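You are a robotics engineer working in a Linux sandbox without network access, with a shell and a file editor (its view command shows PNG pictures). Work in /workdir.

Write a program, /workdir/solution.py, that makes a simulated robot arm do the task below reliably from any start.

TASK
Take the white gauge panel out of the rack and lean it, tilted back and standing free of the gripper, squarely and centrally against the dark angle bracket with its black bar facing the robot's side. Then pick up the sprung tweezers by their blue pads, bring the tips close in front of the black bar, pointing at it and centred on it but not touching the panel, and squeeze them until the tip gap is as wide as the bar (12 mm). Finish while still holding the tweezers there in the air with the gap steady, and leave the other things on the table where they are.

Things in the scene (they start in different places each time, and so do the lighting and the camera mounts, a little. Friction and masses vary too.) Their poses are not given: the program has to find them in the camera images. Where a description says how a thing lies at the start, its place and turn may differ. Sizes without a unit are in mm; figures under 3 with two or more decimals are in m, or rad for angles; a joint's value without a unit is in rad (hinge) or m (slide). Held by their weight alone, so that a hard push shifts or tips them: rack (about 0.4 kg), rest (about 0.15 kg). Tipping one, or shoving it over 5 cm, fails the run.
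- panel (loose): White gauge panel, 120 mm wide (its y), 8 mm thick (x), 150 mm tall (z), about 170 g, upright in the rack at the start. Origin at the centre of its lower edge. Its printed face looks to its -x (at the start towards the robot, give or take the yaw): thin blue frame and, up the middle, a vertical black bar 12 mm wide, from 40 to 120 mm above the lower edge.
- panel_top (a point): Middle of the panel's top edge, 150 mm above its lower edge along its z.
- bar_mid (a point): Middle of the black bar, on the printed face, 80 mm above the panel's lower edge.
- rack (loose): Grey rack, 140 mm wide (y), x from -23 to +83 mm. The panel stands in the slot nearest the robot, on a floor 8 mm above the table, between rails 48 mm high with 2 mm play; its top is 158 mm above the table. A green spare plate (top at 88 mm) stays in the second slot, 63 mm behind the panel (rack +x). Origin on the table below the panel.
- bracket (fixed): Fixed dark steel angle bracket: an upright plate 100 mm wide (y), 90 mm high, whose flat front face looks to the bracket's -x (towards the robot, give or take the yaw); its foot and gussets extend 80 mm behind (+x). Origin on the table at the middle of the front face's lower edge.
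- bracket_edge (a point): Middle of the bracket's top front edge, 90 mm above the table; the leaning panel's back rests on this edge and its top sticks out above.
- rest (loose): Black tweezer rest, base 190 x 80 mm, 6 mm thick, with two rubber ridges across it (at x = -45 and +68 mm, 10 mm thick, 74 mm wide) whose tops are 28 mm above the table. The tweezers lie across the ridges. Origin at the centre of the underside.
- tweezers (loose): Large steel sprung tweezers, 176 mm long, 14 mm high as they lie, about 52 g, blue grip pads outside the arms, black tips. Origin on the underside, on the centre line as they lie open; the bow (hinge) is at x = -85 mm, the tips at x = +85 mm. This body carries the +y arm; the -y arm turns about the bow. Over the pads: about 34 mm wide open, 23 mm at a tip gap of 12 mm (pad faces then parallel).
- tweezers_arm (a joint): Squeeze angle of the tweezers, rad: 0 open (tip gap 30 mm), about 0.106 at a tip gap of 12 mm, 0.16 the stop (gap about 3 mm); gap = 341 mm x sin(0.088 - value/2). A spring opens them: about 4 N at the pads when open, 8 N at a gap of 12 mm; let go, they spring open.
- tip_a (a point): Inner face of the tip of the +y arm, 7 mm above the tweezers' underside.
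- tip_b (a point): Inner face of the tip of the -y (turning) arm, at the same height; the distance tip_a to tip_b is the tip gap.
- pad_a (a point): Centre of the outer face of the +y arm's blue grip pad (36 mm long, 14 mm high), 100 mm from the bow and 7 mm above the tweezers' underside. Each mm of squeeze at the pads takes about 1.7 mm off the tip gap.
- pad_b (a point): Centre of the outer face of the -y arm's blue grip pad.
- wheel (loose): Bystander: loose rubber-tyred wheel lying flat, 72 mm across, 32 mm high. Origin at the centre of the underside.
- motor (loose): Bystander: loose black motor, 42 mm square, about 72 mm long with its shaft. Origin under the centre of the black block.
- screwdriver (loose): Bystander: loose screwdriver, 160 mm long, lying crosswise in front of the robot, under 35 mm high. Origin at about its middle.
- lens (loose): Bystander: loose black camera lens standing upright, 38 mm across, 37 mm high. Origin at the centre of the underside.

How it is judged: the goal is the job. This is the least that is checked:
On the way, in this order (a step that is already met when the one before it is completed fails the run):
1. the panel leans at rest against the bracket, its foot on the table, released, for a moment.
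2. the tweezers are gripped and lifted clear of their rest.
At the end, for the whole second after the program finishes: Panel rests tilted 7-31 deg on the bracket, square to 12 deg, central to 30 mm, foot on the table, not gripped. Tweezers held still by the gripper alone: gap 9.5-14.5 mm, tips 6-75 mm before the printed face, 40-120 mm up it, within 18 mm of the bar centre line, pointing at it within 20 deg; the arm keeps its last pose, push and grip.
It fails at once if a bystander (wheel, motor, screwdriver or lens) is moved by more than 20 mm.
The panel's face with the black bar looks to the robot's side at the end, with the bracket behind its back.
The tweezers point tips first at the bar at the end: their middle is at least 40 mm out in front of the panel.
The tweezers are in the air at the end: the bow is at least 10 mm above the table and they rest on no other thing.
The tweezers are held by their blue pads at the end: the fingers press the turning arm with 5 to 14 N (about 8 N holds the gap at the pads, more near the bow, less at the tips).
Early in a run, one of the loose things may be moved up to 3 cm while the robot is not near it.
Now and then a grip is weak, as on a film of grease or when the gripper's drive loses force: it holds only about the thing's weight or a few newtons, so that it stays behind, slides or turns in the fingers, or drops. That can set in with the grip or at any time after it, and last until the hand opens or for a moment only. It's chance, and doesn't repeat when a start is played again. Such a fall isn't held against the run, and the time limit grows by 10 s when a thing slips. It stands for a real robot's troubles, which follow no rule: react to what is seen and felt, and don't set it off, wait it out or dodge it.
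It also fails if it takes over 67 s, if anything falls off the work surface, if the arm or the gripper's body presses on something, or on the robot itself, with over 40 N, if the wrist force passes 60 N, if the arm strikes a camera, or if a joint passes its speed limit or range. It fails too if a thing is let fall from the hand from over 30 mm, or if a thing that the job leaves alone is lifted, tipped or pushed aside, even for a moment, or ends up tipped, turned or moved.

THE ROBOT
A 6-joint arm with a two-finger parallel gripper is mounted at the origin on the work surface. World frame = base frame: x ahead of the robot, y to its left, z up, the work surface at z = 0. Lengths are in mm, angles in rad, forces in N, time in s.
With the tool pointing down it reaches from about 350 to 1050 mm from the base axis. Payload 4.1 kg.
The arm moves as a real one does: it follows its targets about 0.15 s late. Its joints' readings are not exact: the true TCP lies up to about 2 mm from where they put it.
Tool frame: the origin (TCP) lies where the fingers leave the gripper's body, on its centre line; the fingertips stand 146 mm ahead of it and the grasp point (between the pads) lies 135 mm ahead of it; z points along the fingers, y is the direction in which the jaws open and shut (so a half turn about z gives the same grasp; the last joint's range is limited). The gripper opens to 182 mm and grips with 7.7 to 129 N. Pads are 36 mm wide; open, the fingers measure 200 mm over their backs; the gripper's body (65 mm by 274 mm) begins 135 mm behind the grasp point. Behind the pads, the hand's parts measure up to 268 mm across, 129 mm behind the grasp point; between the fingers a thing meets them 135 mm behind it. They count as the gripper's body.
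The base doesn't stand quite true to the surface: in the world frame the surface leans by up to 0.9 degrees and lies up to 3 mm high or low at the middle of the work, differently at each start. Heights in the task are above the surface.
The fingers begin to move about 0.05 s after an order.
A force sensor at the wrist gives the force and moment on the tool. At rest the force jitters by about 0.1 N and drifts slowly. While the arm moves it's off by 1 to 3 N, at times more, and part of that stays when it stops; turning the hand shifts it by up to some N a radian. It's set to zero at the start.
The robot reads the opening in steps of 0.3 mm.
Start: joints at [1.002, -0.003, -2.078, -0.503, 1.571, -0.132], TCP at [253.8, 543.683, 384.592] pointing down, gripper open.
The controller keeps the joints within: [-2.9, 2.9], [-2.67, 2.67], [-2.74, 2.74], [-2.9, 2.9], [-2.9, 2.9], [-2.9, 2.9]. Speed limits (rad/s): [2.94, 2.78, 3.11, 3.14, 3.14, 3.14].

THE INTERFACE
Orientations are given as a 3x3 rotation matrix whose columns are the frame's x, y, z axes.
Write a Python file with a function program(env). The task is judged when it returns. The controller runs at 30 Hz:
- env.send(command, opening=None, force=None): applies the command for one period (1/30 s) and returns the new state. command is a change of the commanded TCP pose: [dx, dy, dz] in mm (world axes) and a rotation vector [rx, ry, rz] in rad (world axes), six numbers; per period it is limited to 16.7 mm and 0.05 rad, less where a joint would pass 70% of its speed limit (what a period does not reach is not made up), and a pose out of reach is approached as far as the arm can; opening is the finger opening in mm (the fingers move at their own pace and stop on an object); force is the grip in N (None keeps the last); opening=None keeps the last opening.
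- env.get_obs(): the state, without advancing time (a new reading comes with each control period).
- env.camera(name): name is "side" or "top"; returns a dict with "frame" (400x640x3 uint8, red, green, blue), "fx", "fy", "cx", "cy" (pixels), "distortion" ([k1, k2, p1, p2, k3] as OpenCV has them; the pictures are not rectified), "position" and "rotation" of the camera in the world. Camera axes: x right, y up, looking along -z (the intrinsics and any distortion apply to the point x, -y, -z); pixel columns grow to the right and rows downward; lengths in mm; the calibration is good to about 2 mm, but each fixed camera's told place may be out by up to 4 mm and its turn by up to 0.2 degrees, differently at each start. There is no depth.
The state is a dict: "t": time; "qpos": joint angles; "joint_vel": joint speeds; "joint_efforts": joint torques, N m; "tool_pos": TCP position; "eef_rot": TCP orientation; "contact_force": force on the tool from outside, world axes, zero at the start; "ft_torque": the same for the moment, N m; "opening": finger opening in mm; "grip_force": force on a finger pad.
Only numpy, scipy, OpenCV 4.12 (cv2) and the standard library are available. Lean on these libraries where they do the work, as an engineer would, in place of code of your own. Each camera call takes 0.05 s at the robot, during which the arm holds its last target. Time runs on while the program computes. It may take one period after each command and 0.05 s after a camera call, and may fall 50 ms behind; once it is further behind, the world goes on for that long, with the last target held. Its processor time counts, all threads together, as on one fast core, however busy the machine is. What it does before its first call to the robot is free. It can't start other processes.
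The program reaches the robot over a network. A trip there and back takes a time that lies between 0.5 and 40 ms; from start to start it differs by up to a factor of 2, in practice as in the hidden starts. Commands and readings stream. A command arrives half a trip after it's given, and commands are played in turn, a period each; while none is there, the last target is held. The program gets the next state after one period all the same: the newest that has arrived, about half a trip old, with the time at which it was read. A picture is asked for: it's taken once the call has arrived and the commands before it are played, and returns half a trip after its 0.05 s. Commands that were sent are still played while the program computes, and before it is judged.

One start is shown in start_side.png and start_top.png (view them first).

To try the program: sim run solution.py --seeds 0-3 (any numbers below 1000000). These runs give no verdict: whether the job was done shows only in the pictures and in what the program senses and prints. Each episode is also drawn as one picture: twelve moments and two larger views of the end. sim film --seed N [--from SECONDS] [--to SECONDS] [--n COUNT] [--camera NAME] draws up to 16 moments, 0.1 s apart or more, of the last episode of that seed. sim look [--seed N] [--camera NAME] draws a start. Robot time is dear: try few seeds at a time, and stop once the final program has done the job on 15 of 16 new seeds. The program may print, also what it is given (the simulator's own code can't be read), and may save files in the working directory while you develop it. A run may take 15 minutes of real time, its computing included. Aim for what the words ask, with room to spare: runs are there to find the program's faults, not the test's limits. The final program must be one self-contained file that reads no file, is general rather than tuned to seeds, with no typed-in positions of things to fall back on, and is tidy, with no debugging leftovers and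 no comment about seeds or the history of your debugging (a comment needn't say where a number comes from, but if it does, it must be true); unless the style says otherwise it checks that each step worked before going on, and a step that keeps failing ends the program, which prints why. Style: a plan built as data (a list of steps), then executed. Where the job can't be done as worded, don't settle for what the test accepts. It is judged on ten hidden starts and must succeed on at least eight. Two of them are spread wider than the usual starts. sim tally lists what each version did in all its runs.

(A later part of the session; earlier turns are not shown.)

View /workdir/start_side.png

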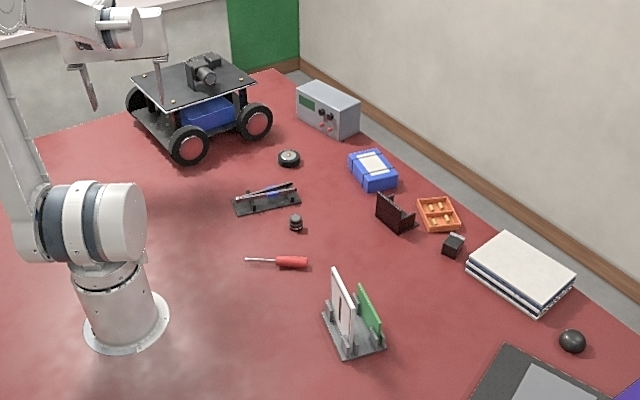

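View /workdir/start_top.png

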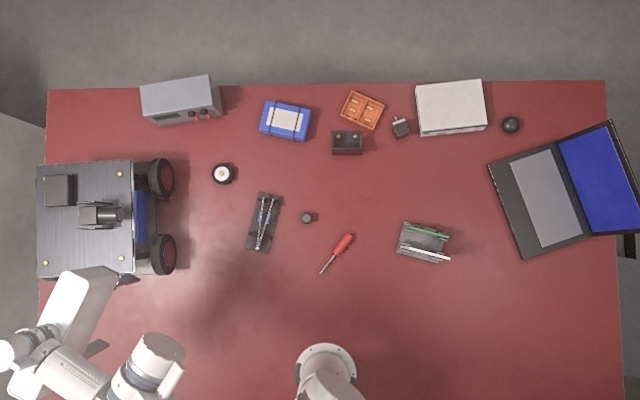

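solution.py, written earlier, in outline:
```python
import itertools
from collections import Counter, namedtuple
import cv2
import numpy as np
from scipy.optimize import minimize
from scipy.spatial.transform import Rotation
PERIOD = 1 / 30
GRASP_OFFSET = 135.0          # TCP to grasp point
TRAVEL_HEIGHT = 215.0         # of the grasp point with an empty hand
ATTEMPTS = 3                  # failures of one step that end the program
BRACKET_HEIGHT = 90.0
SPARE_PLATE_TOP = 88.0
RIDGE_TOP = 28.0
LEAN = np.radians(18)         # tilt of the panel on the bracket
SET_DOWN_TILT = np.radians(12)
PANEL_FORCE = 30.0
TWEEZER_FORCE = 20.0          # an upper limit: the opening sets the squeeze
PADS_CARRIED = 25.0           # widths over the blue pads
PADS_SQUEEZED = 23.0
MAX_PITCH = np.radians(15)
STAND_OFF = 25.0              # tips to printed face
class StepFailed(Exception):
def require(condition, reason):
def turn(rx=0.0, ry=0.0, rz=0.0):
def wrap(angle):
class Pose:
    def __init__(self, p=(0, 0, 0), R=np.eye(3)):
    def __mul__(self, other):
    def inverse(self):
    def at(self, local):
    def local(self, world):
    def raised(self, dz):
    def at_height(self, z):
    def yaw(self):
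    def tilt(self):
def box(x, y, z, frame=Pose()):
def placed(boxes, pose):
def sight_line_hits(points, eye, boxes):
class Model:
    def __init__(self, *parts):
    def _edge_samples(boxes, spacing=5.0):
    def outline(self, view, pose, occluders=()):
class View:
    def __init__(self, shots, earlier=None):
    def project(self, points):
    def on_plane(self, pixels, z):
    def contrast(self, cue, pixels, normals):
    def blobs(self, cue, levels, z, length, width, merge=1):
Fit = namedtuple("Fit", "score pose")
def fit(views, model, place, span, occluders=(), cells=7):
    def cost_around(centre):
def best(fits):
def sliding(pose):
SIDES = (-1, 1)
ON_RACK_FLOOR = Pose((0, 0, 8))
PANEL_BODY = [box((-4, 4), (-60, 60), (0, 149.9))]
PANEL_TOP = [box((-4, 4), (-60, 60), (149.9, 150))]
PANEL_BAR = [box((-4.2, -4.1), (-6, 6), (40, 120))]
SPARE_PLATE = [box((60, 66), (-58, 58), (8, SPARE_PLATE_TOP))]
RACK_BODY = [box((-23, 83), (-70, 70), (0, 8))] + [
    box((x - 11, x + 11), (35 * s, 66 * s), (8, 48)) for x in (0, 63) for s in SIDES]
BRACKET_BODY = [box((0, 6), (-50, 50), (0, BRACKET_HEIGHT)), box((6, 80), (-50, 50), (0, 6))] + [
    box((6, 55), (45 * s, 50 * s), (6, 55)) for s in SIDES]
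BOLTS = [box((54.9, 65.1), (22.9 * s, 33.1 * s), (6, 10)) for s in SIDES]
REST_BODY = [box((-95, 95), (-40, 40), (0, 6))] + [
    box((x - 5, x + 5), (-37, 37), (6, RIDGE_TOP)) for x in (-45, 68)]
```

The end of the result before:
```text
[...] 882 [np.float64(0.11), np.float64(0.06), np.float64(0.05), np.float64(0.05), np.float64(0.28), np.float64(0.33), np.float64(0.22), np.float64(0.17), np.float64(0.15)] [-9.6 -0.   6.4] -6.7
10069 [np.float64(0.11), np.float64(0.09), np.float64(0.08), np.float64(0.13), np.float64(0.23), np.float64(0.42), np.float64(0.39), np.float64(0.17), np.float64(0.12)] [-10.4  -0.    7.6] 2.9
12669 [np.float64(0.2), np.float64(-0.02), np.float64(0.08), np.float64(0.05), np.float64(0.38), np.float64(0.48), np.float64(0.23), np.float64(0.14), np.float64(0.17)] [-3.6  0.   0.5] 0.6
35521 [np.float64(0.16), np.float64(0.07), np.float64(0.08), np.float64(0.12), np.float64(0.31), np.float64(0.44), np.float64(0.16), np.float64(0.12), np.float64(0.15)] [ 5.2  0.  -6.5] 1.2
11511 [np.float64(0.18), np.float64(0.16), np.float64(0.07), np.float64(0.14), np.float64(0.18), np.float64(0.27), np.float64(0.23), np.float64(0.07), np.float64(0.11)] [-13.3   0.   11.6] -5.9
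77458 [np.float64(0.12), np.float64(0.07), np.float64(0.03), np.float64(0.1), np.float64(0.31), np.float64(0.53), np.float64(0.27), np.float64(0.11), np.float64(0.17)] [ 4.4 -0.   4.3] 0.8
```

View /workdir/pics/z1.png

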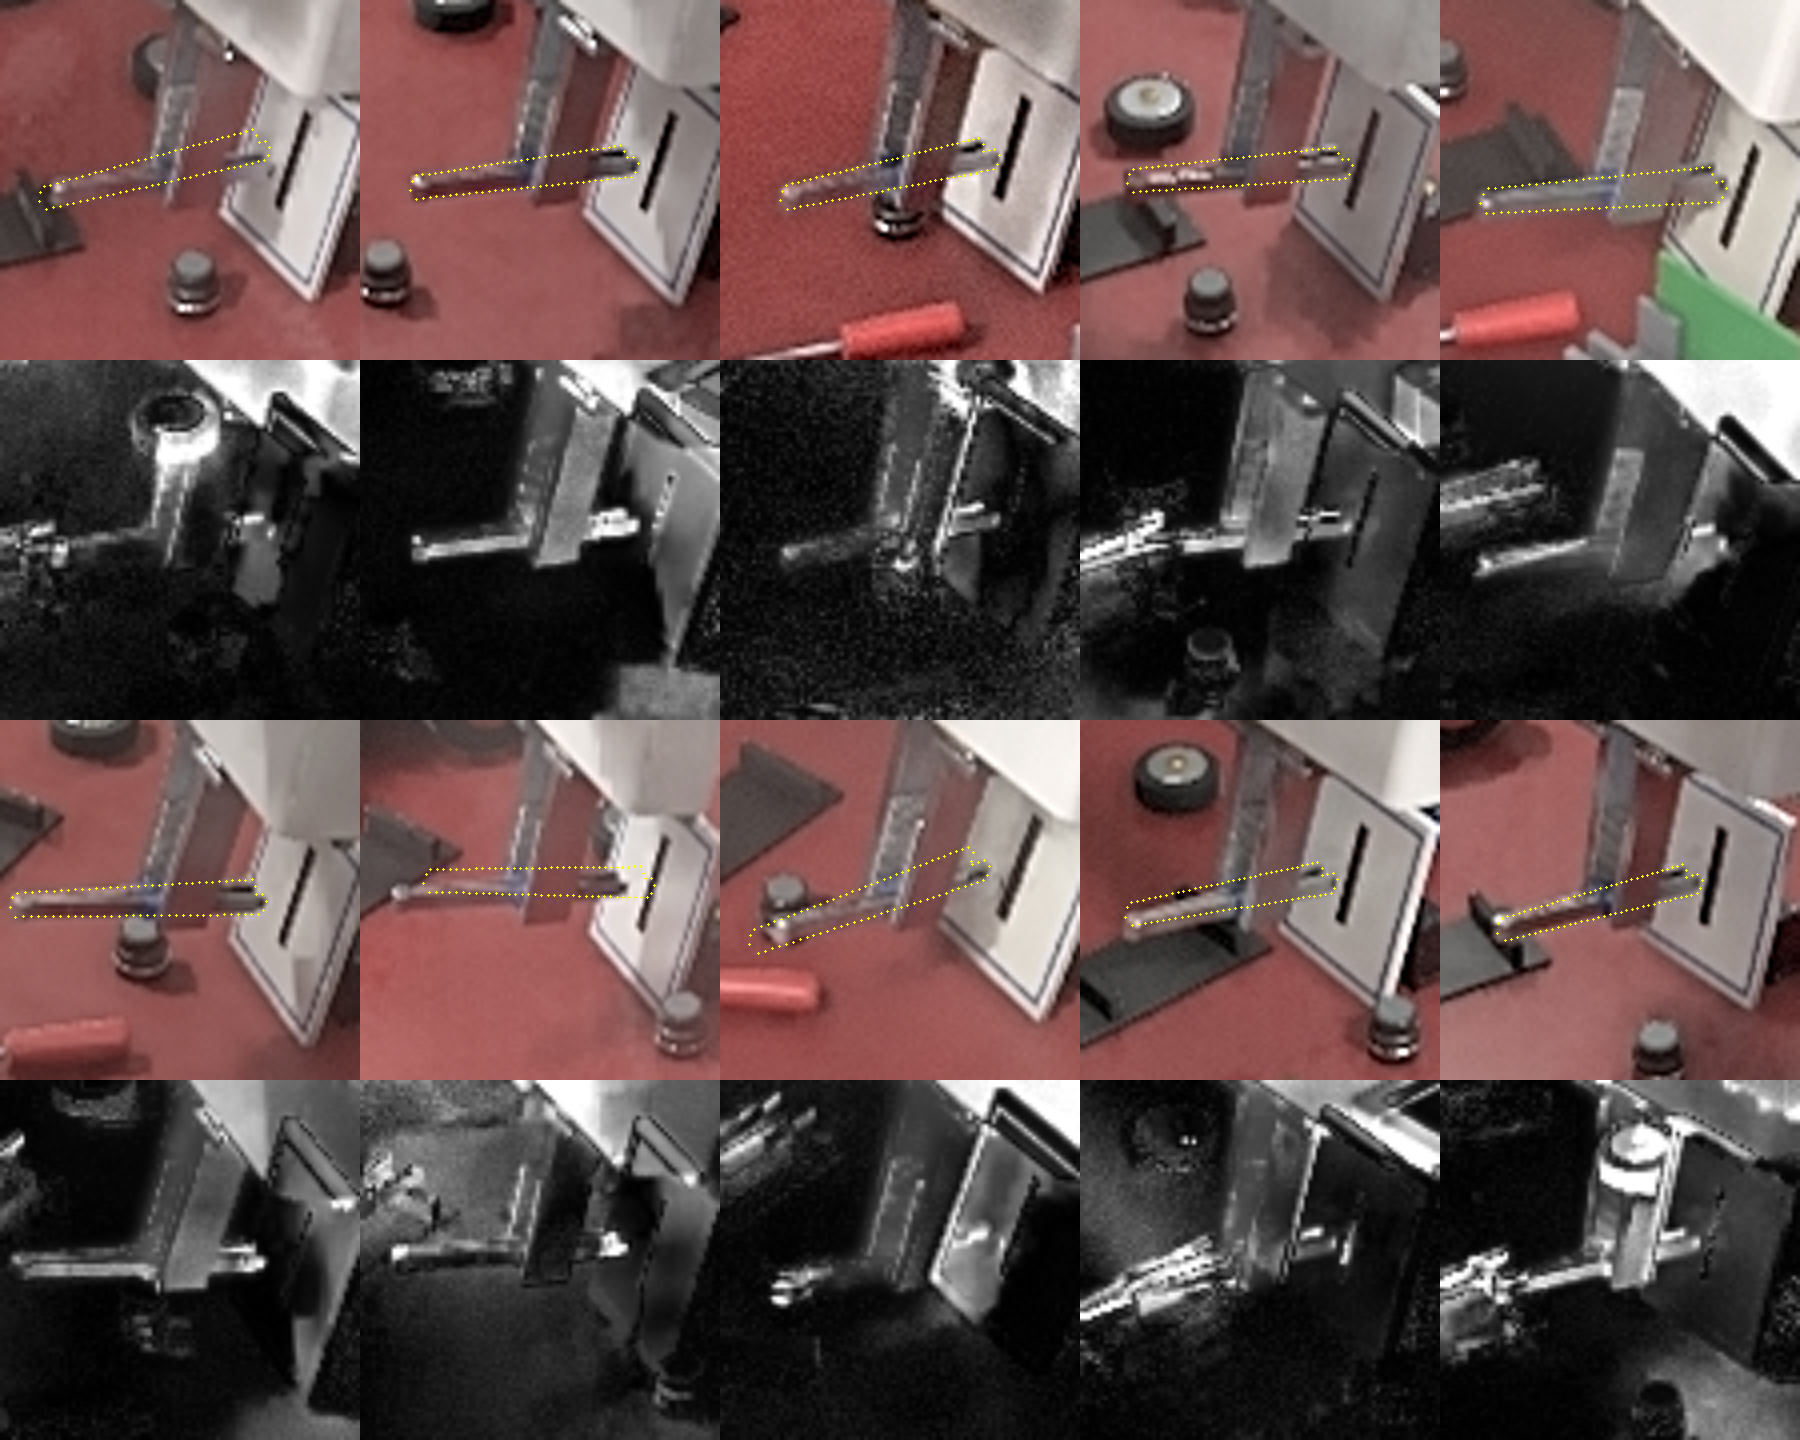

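```bash
cd /workdir; cat > clr.py <<'E'
from solution import *
import pickle,glob
np.set_printoptions(precision=0,suppress=True,linewidth=200)
ims=[]
for i,f in enumerate(sorted(glob.glob('data/start_*'))):
    d=pickle.load(open(f,'rb'));t=View(d['top']);b=see_bracket(t).pose
    X,Y=np.meshgrid(np.arange(100,-220,-1.),np.arange(150,-150,-1.),indexing='ij')
    im=cv2.remap(t.rgb,t.project(b.at(np.dstack([X,Y,X*0+10]))).astype(np.float32),None,cv2.INTER_CUBIC).clip(0,255).astype(np.uint8)[...,::-1].copy()
    cv2.rectangle(im,(90,100),(210,138),(0,255,255));ims.append(im)
    if i==3:
        s=View(d['side']);A=np.zeros((3,3));r=np.zeros(3)
        for v,p in((t,(365/3,460/3)),(s,(743/3,282/3))):
            dd=v.on_plane(p,0)[0]-v.eye;dd/=np.linalg.norm(dd);M=np.eye(3)-np.outer(dd,dd);A+=M;r+=M@v.eye
        print('deck corner',np.linalg.solve(A,r))
cv2.imwrite('pics/z1.png',np.vstack([np.hstack(ims[k*4:k*4+4]) for k in range(4)]))
for f in glob.glob('data/run_*'):
    L,S=pickle.load(open(f,'rb'))
    a=np.array([(o['t'],o['opening'],o['grip_force']) for o,*_ in L])
    p=a[(abs(a[:,1]-7.9)<.2)];w=a[(a[:,0]>20)&(a[:,1]<25.5)]
    print(f,(p[:,2]<25).sum(),len(w) and (w[:,2].min().round(1),w[:,2].max().round(1)))
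E
python3 clr.py
```

View /workdir/pics/z1.png

```text
deck corner [664. 539. 193.]
data/run_12669.pkl 0 (np.float64(6.8), np.float64(7.8))
data/run_24798.pkl 0 (np.float64(6.3), np.float64(7.8))
data/run_34442.pkl 25 0
data/run_1675071.pkl 0 (np.float64(6.8), np.float64(7.7))
data/run_37348.pkl 0 (np.float64(6.3), np.float64(7.6))
data/run_10069.pkl 0 (np.float64(6.9), np.float64(7.9))
data/run_77458.pkl 0 (np.float64(7.0), np.float64(8.3))
data/run_35521.pkl 0 (np.float64(7.0), np.float64(8.2))
data/run_882.pkl 0 (np.float64(6.8), np.float64(8.2))
data/run_13336.pkl 1 (np.float64(7.0), np.float64(8.0))
data/run_52043.pkl 0 (np.float64(7.0), np.float64(8.4))
data/run_38253.pkl 0 (np.float64(6.8), np.float64(7.8))
data/run_1700495.pkl 12 (np.float64(7.0), np.float64(7.8))
data/run_11511.pkl 0 (np.float64(6.5), np.float64(8.1))
data/run_1717756.pkl 1 (np.float64(7.7), np.float64(8.1))
data/run_78174.pkl 0 (np.float64(6.5), np.float64(8.1))
data/run_14964.pkl 0 (np.float64(6.9), np.float64(8.0))
```

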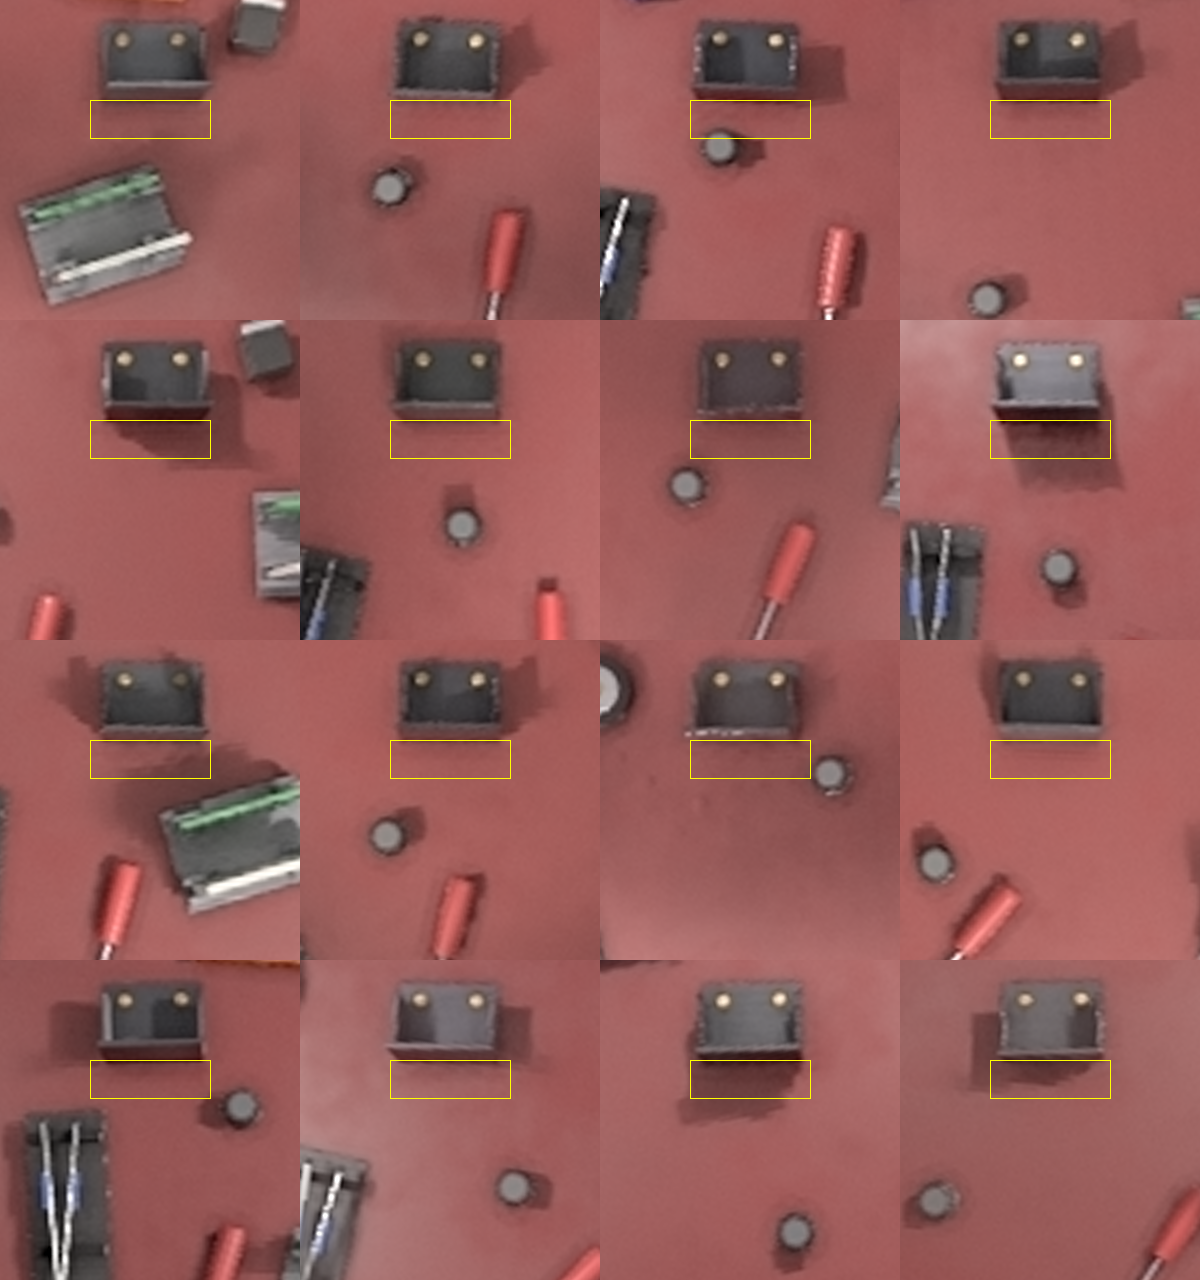

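```bash
cd /workdir; cat > clr2.py <<'E'
from solution import *
import pickle,glob
np.set_printoptions(precision=0,suppress=True,linewidth=200)
ims=[];big=[]
for i,f in enumerate(sorted(glob.glob('data/start_*'))):
    d=pickle.load(open(f,'rb'));t=View(d['top'][:2]);b=see_bracket(t).pose
    X,Y=np.meshgrid(np.arange(-10,-130,-1.),np.arange(120,-120,-1.),indexing='ij')
    px=t.project(b.at(np.dstack([X,Y,X*0+8]))).astype(np.float32)
    im=cv2.remap(t.rgb,px,None,cv2.INTER_CUBIC).clip(0,255).astype(np.uint8)[...,::-1].copy()
    g=t.cues['grey'];ref=cv2.medianBlur(np.uint8(np.clip(-g*150,0,255)),61)/-150
    m=cv2.remap(np.float32(g/np.minimum(ref,-.1)),px,None,cv2.INTER_LINEAR)
    k=((m<.7)|(m>1.6)).astype(np.uint8)
    cv2.drawContours(im,cv2.findContours(k,cv2.RETR_LIST,1)[0],-1,(0,255,255));ims.append(im)
    nt=np.uint8((g>-.13)|(t.rgb[...,0]<.55*np.median(t.rgb[...,0])));nt=cv2.morphologyEx(nt,cv2.MORPH_CLOSE,np.ones((3,3)));nt=cv2.morphologyEx(nt,cv2.MORPH_OPEN,np.ones((51,51)))
    v=t.rgb.astype(np.uint8)[...,::-1].copy();cv2.drawContours(v,cv2.findContours(nt,cv2.RETR_LIST,1)[0],-1,(0,255,255));big.append(v[100:320,60:420])
M=lambda ims:np.vstack([np.hstack(ims[k*4:k*4+4]) for k in range(4)])
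cv2.imwrite('pics/z1.png',np.vstack([cv2.resize(M(ims),None,fx=1.5,fy=1.5),M(big)]))
ims=[]
for f in sorted(glob.glob('data/run_*'))[:16]:
    L,S=pickle.load(open(f,'rb'));T=[x for x in S if x[0]=='top' and x[1]['tool_pos'][1]>520]
    ims.append(np.clip(abs(T[0][2]['frame'].astype(int)-T[-1][2]['frame'])*3,0,255).astype(np.uint8)[90:300,160:480])
cv2.imwrite('pics/z2.png',M(ims))
E
python3 clr2.py
```

View /workdir/pics/z1.png

View /workdir/pics/z2.png

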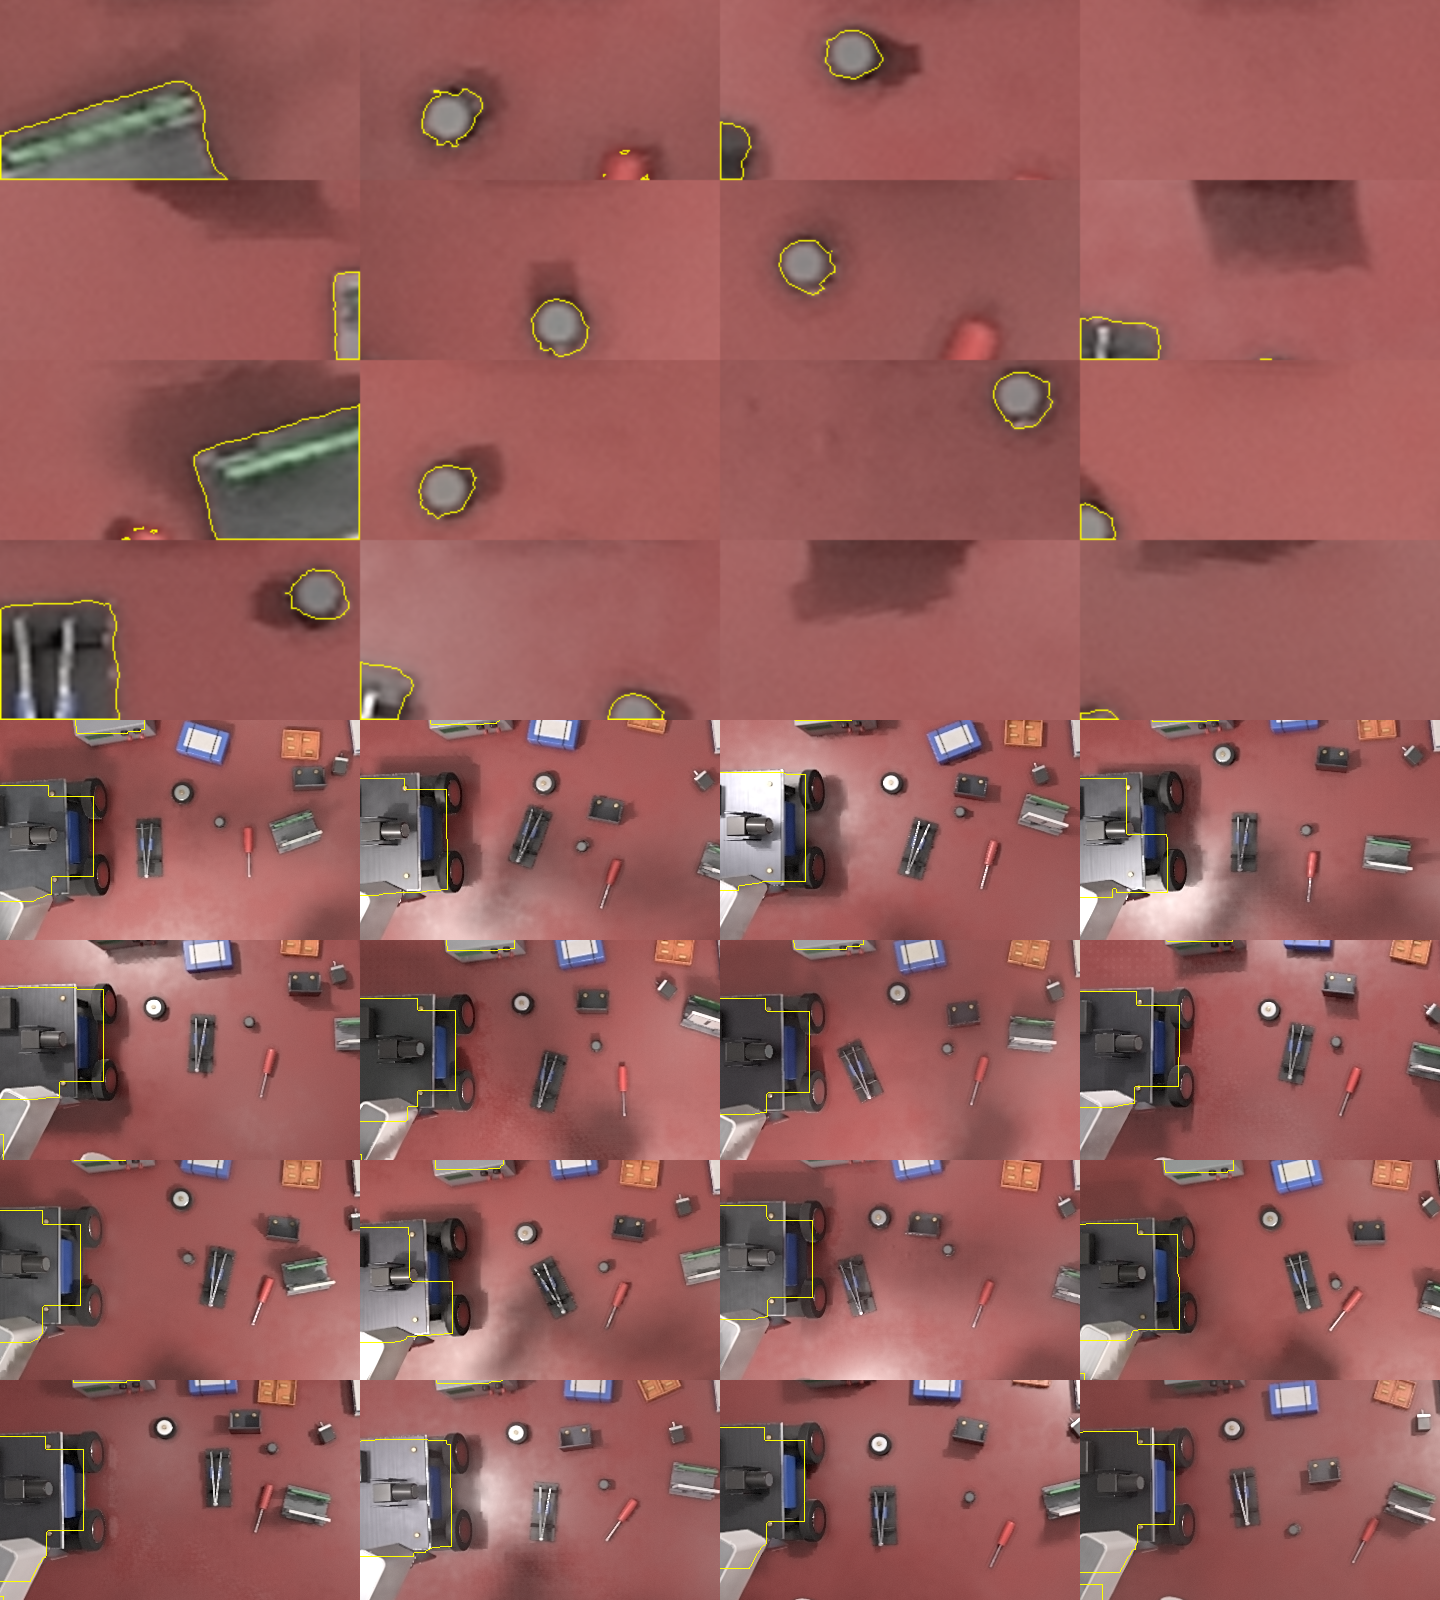

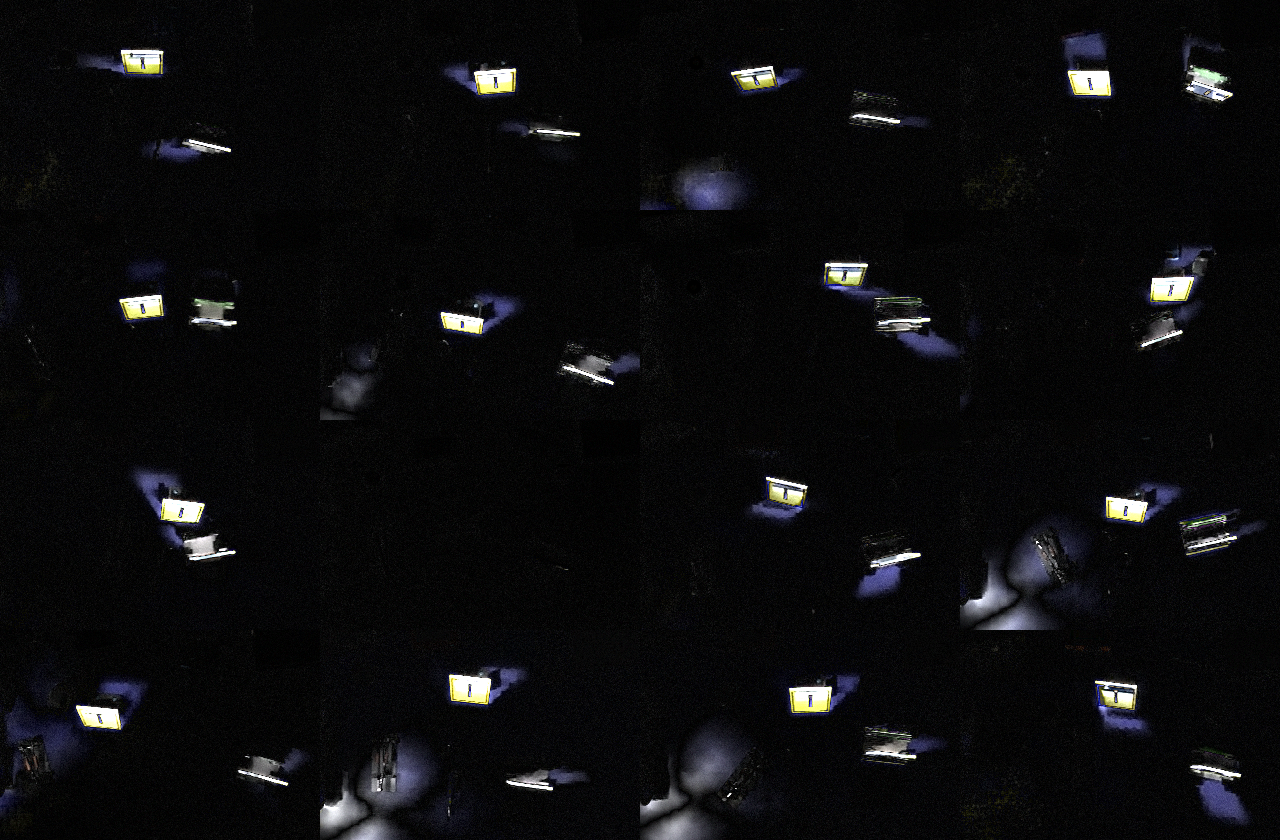

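```bash
cd /workdir; cat > tune.py <<'E'
from solution import *
import pickle
np.set_printoptions(precision=2,suppress=True,linewidth=200)
C=[]
for key in '13336 52043 14964 78174 24798 37348 38253 882 10069 12669 35521 11511 77458'.split():
    L,S=pickle.load(open('data/run_%s.pkl'%key,'rb'))
    sd=[x for x in S if x[0]=='side']
    home=[x for x in sd if x[1]['tool_pos'][1]>520]
    e=View([x[2] for x in home[-2:]]);v=View([x[2] for x in sd[-3:-1]],e)
    o=sd[-2][1];h=Pose(o['tool_pos'],o['eef_rot'])*Pose((0,0,135))
    ratio=np.log((v.rgb+30)/(e.rgb+30));ratio-=np.median(ratio[::8,::8],(0,1))
    hp=ratio-cv2.blur(ratio,(15,15))
    ch=ratio[...,1:].mean(2)-ratio[...,0]
    v.cues['n2']=np.float32(np.hypot(np.linalg.norm(ratio,axis=2),3*ch))
    v.cues['n3']=np.float32(np.sqrt(v.cues['n2']))
    C.append((v,h))
def test(name,M):
    R=[]
    for v,h in C:
        occ=placed(gripper_boxes(23),h);tw=h*TWEEZER_GRASP.inverse()
        pl=lambda a:lambda d:tw*PADS*Pose((d[0],0,d[1]),turn(ry=a+d[2]))*PADS.inverse()
        A=np.arange(-100,41,20);F=[fit([v],M,pl(a),(10,12,.13),occ,cells=7) for a in np.radians(A)]
        T=np.array([np.degrees((tw.inverse()*f.pose).tilt) for f in F]);s=np.array([f.score for f in F])
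        R.append((s[5],s[abs(T)>12].max(),T[5]))
    R=np.array(R);print(name,'level',R[:,0],'\n   ratio',R[:,0]/R[:,1],'\n   tilt',R[:,2].round(1))
for cue in('new','n2','n3'):
  for hgt in((0,14),(2.5,11.5)):
    test((cue,hgt),Model((cue,1,tweezer_arms((-5,170),(0,2),hgt,.035))))
test('mix',Model(('n2',1,tweezer_arms((-5,170),(0,2),(2,12),.035)),('bright',1,[box((-91,-80),(-4,4),(13.9,14))]),('dark',1,tweezer_arms((152,170),(0,2.1),(1.9,12.1),.035))))
E
python3 tune.py
```

```text
('new', (0, 14)) level [0.33 0.58 0.38 0.47 0.42 0.56 0.29 0.34 0.41 0.48 0.46 0.26 0.52] 
   ratio [1.47 2.2  2.19 1.64 2.32 4.55 1.64 1.69 2.5  1.86 2.48 1.23 3.09] 
   tilt [ 2.8  0.7  1.4  2.7  3.1  2.2  5.6 -6.3  3.   0.5  1.2 -5.5  1. ]
('new', (2.5, 11.5)) level [0.37 0.65 0.34 0.37 0.41 0.45 0.44 0.34 0.46 0.47 0.37 0.29 0.59] 
   ratio [1.36 3.16 1.29 1.24 2.41 3.13 2.69 1.99 2.3  1.19 1.94 1.24 3.03] 
   tilt [-1.7 -1.4  2.2  1.4 -3.5 -0.5  3.4 -0.9 -0.  -2.2  0.5 -4.5 -1.1]
('n2', (0, 14)) level [0.47 0.64 0.5  0.5  0.51 0.63 0.49 0.44 0.39 0.54 0.48 0.44 0.59] 
   ratio [2.11 2.22 2.39 1.67 1.48 1.7  2.22 1.66 1.4  1.97 2.   1.12 1.88] 
   tilt [ 3.1  0.9  2.6  2.8  1.9  2.3  2.8 -6.7  3.   0.5  1.9 -5.5  1.5]
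('n2', (2.5, 11.5)) level [0.47 0.5  0.49 0.44 0.47 0.5  0.54 0.44 0.39 0.43 0.47 0.44 0.5 ] 
   ratio [2.37 2.12 1.76 1.55 1.95 4.11 2.68 1.55 1.81 1.7  2.13 1.16 1.6 ] 
   tilt [ 3.3 -1.4  3.1 -2.   2.   4.2  3.1 -1.1 -0.2  0.4 -2.8 -4.9  1.6]
('n3', (0, 14)) level [0.42 0.56 0.43 0.43 0.42 0.54 0.41 0.37 0.29 0.46 0.41 0.35 0.51] 
   ratio [1.71 2.78 2.91 1.66 1.44 1.79 2.31 2.82 2.19 1.96 2.06 1.34 2.19] 
   tilt [ 3.1  0.9  2.6  2.4  1.8  2.4  2.6 -6.5  4.1  0.5 -0.9 -5.5  1.4]
('n3', (2.5, 11.5)) level [0.4  0.45 0.42 0.38 0.37 0.41 0.46 0.37 0.33 0.38 0.38 0.32 0.4 ] 
   ratio [2.36 1.97 2.1  1.5  1.69 3.05 2.63 1.47 1.65 1.4  2.05 1.71 1.85] 
   tilt [ 3.2 -1.6  3.1 -2.2  1.9  4.3  3.1 -1.1 -0.3 -2.7 -2.8 -4.3  1.5]
mix level [0.38 0.55 0.46 0.42 0.42 0.55 0.45 0.41 0.36 0.51 0.42 0.37 0.57] 
   ratio [2.29 2.17 2.53 2.09 2.59 2.54 3.17 1.87 1.71 2.13 1.62 2.17 2.77] 
   tilt [ 2.4 -0.2  0.9  0.9  0.   1.3  2.  -1.3 -5.2  0.3  1.9 -5.2  0.3]
```

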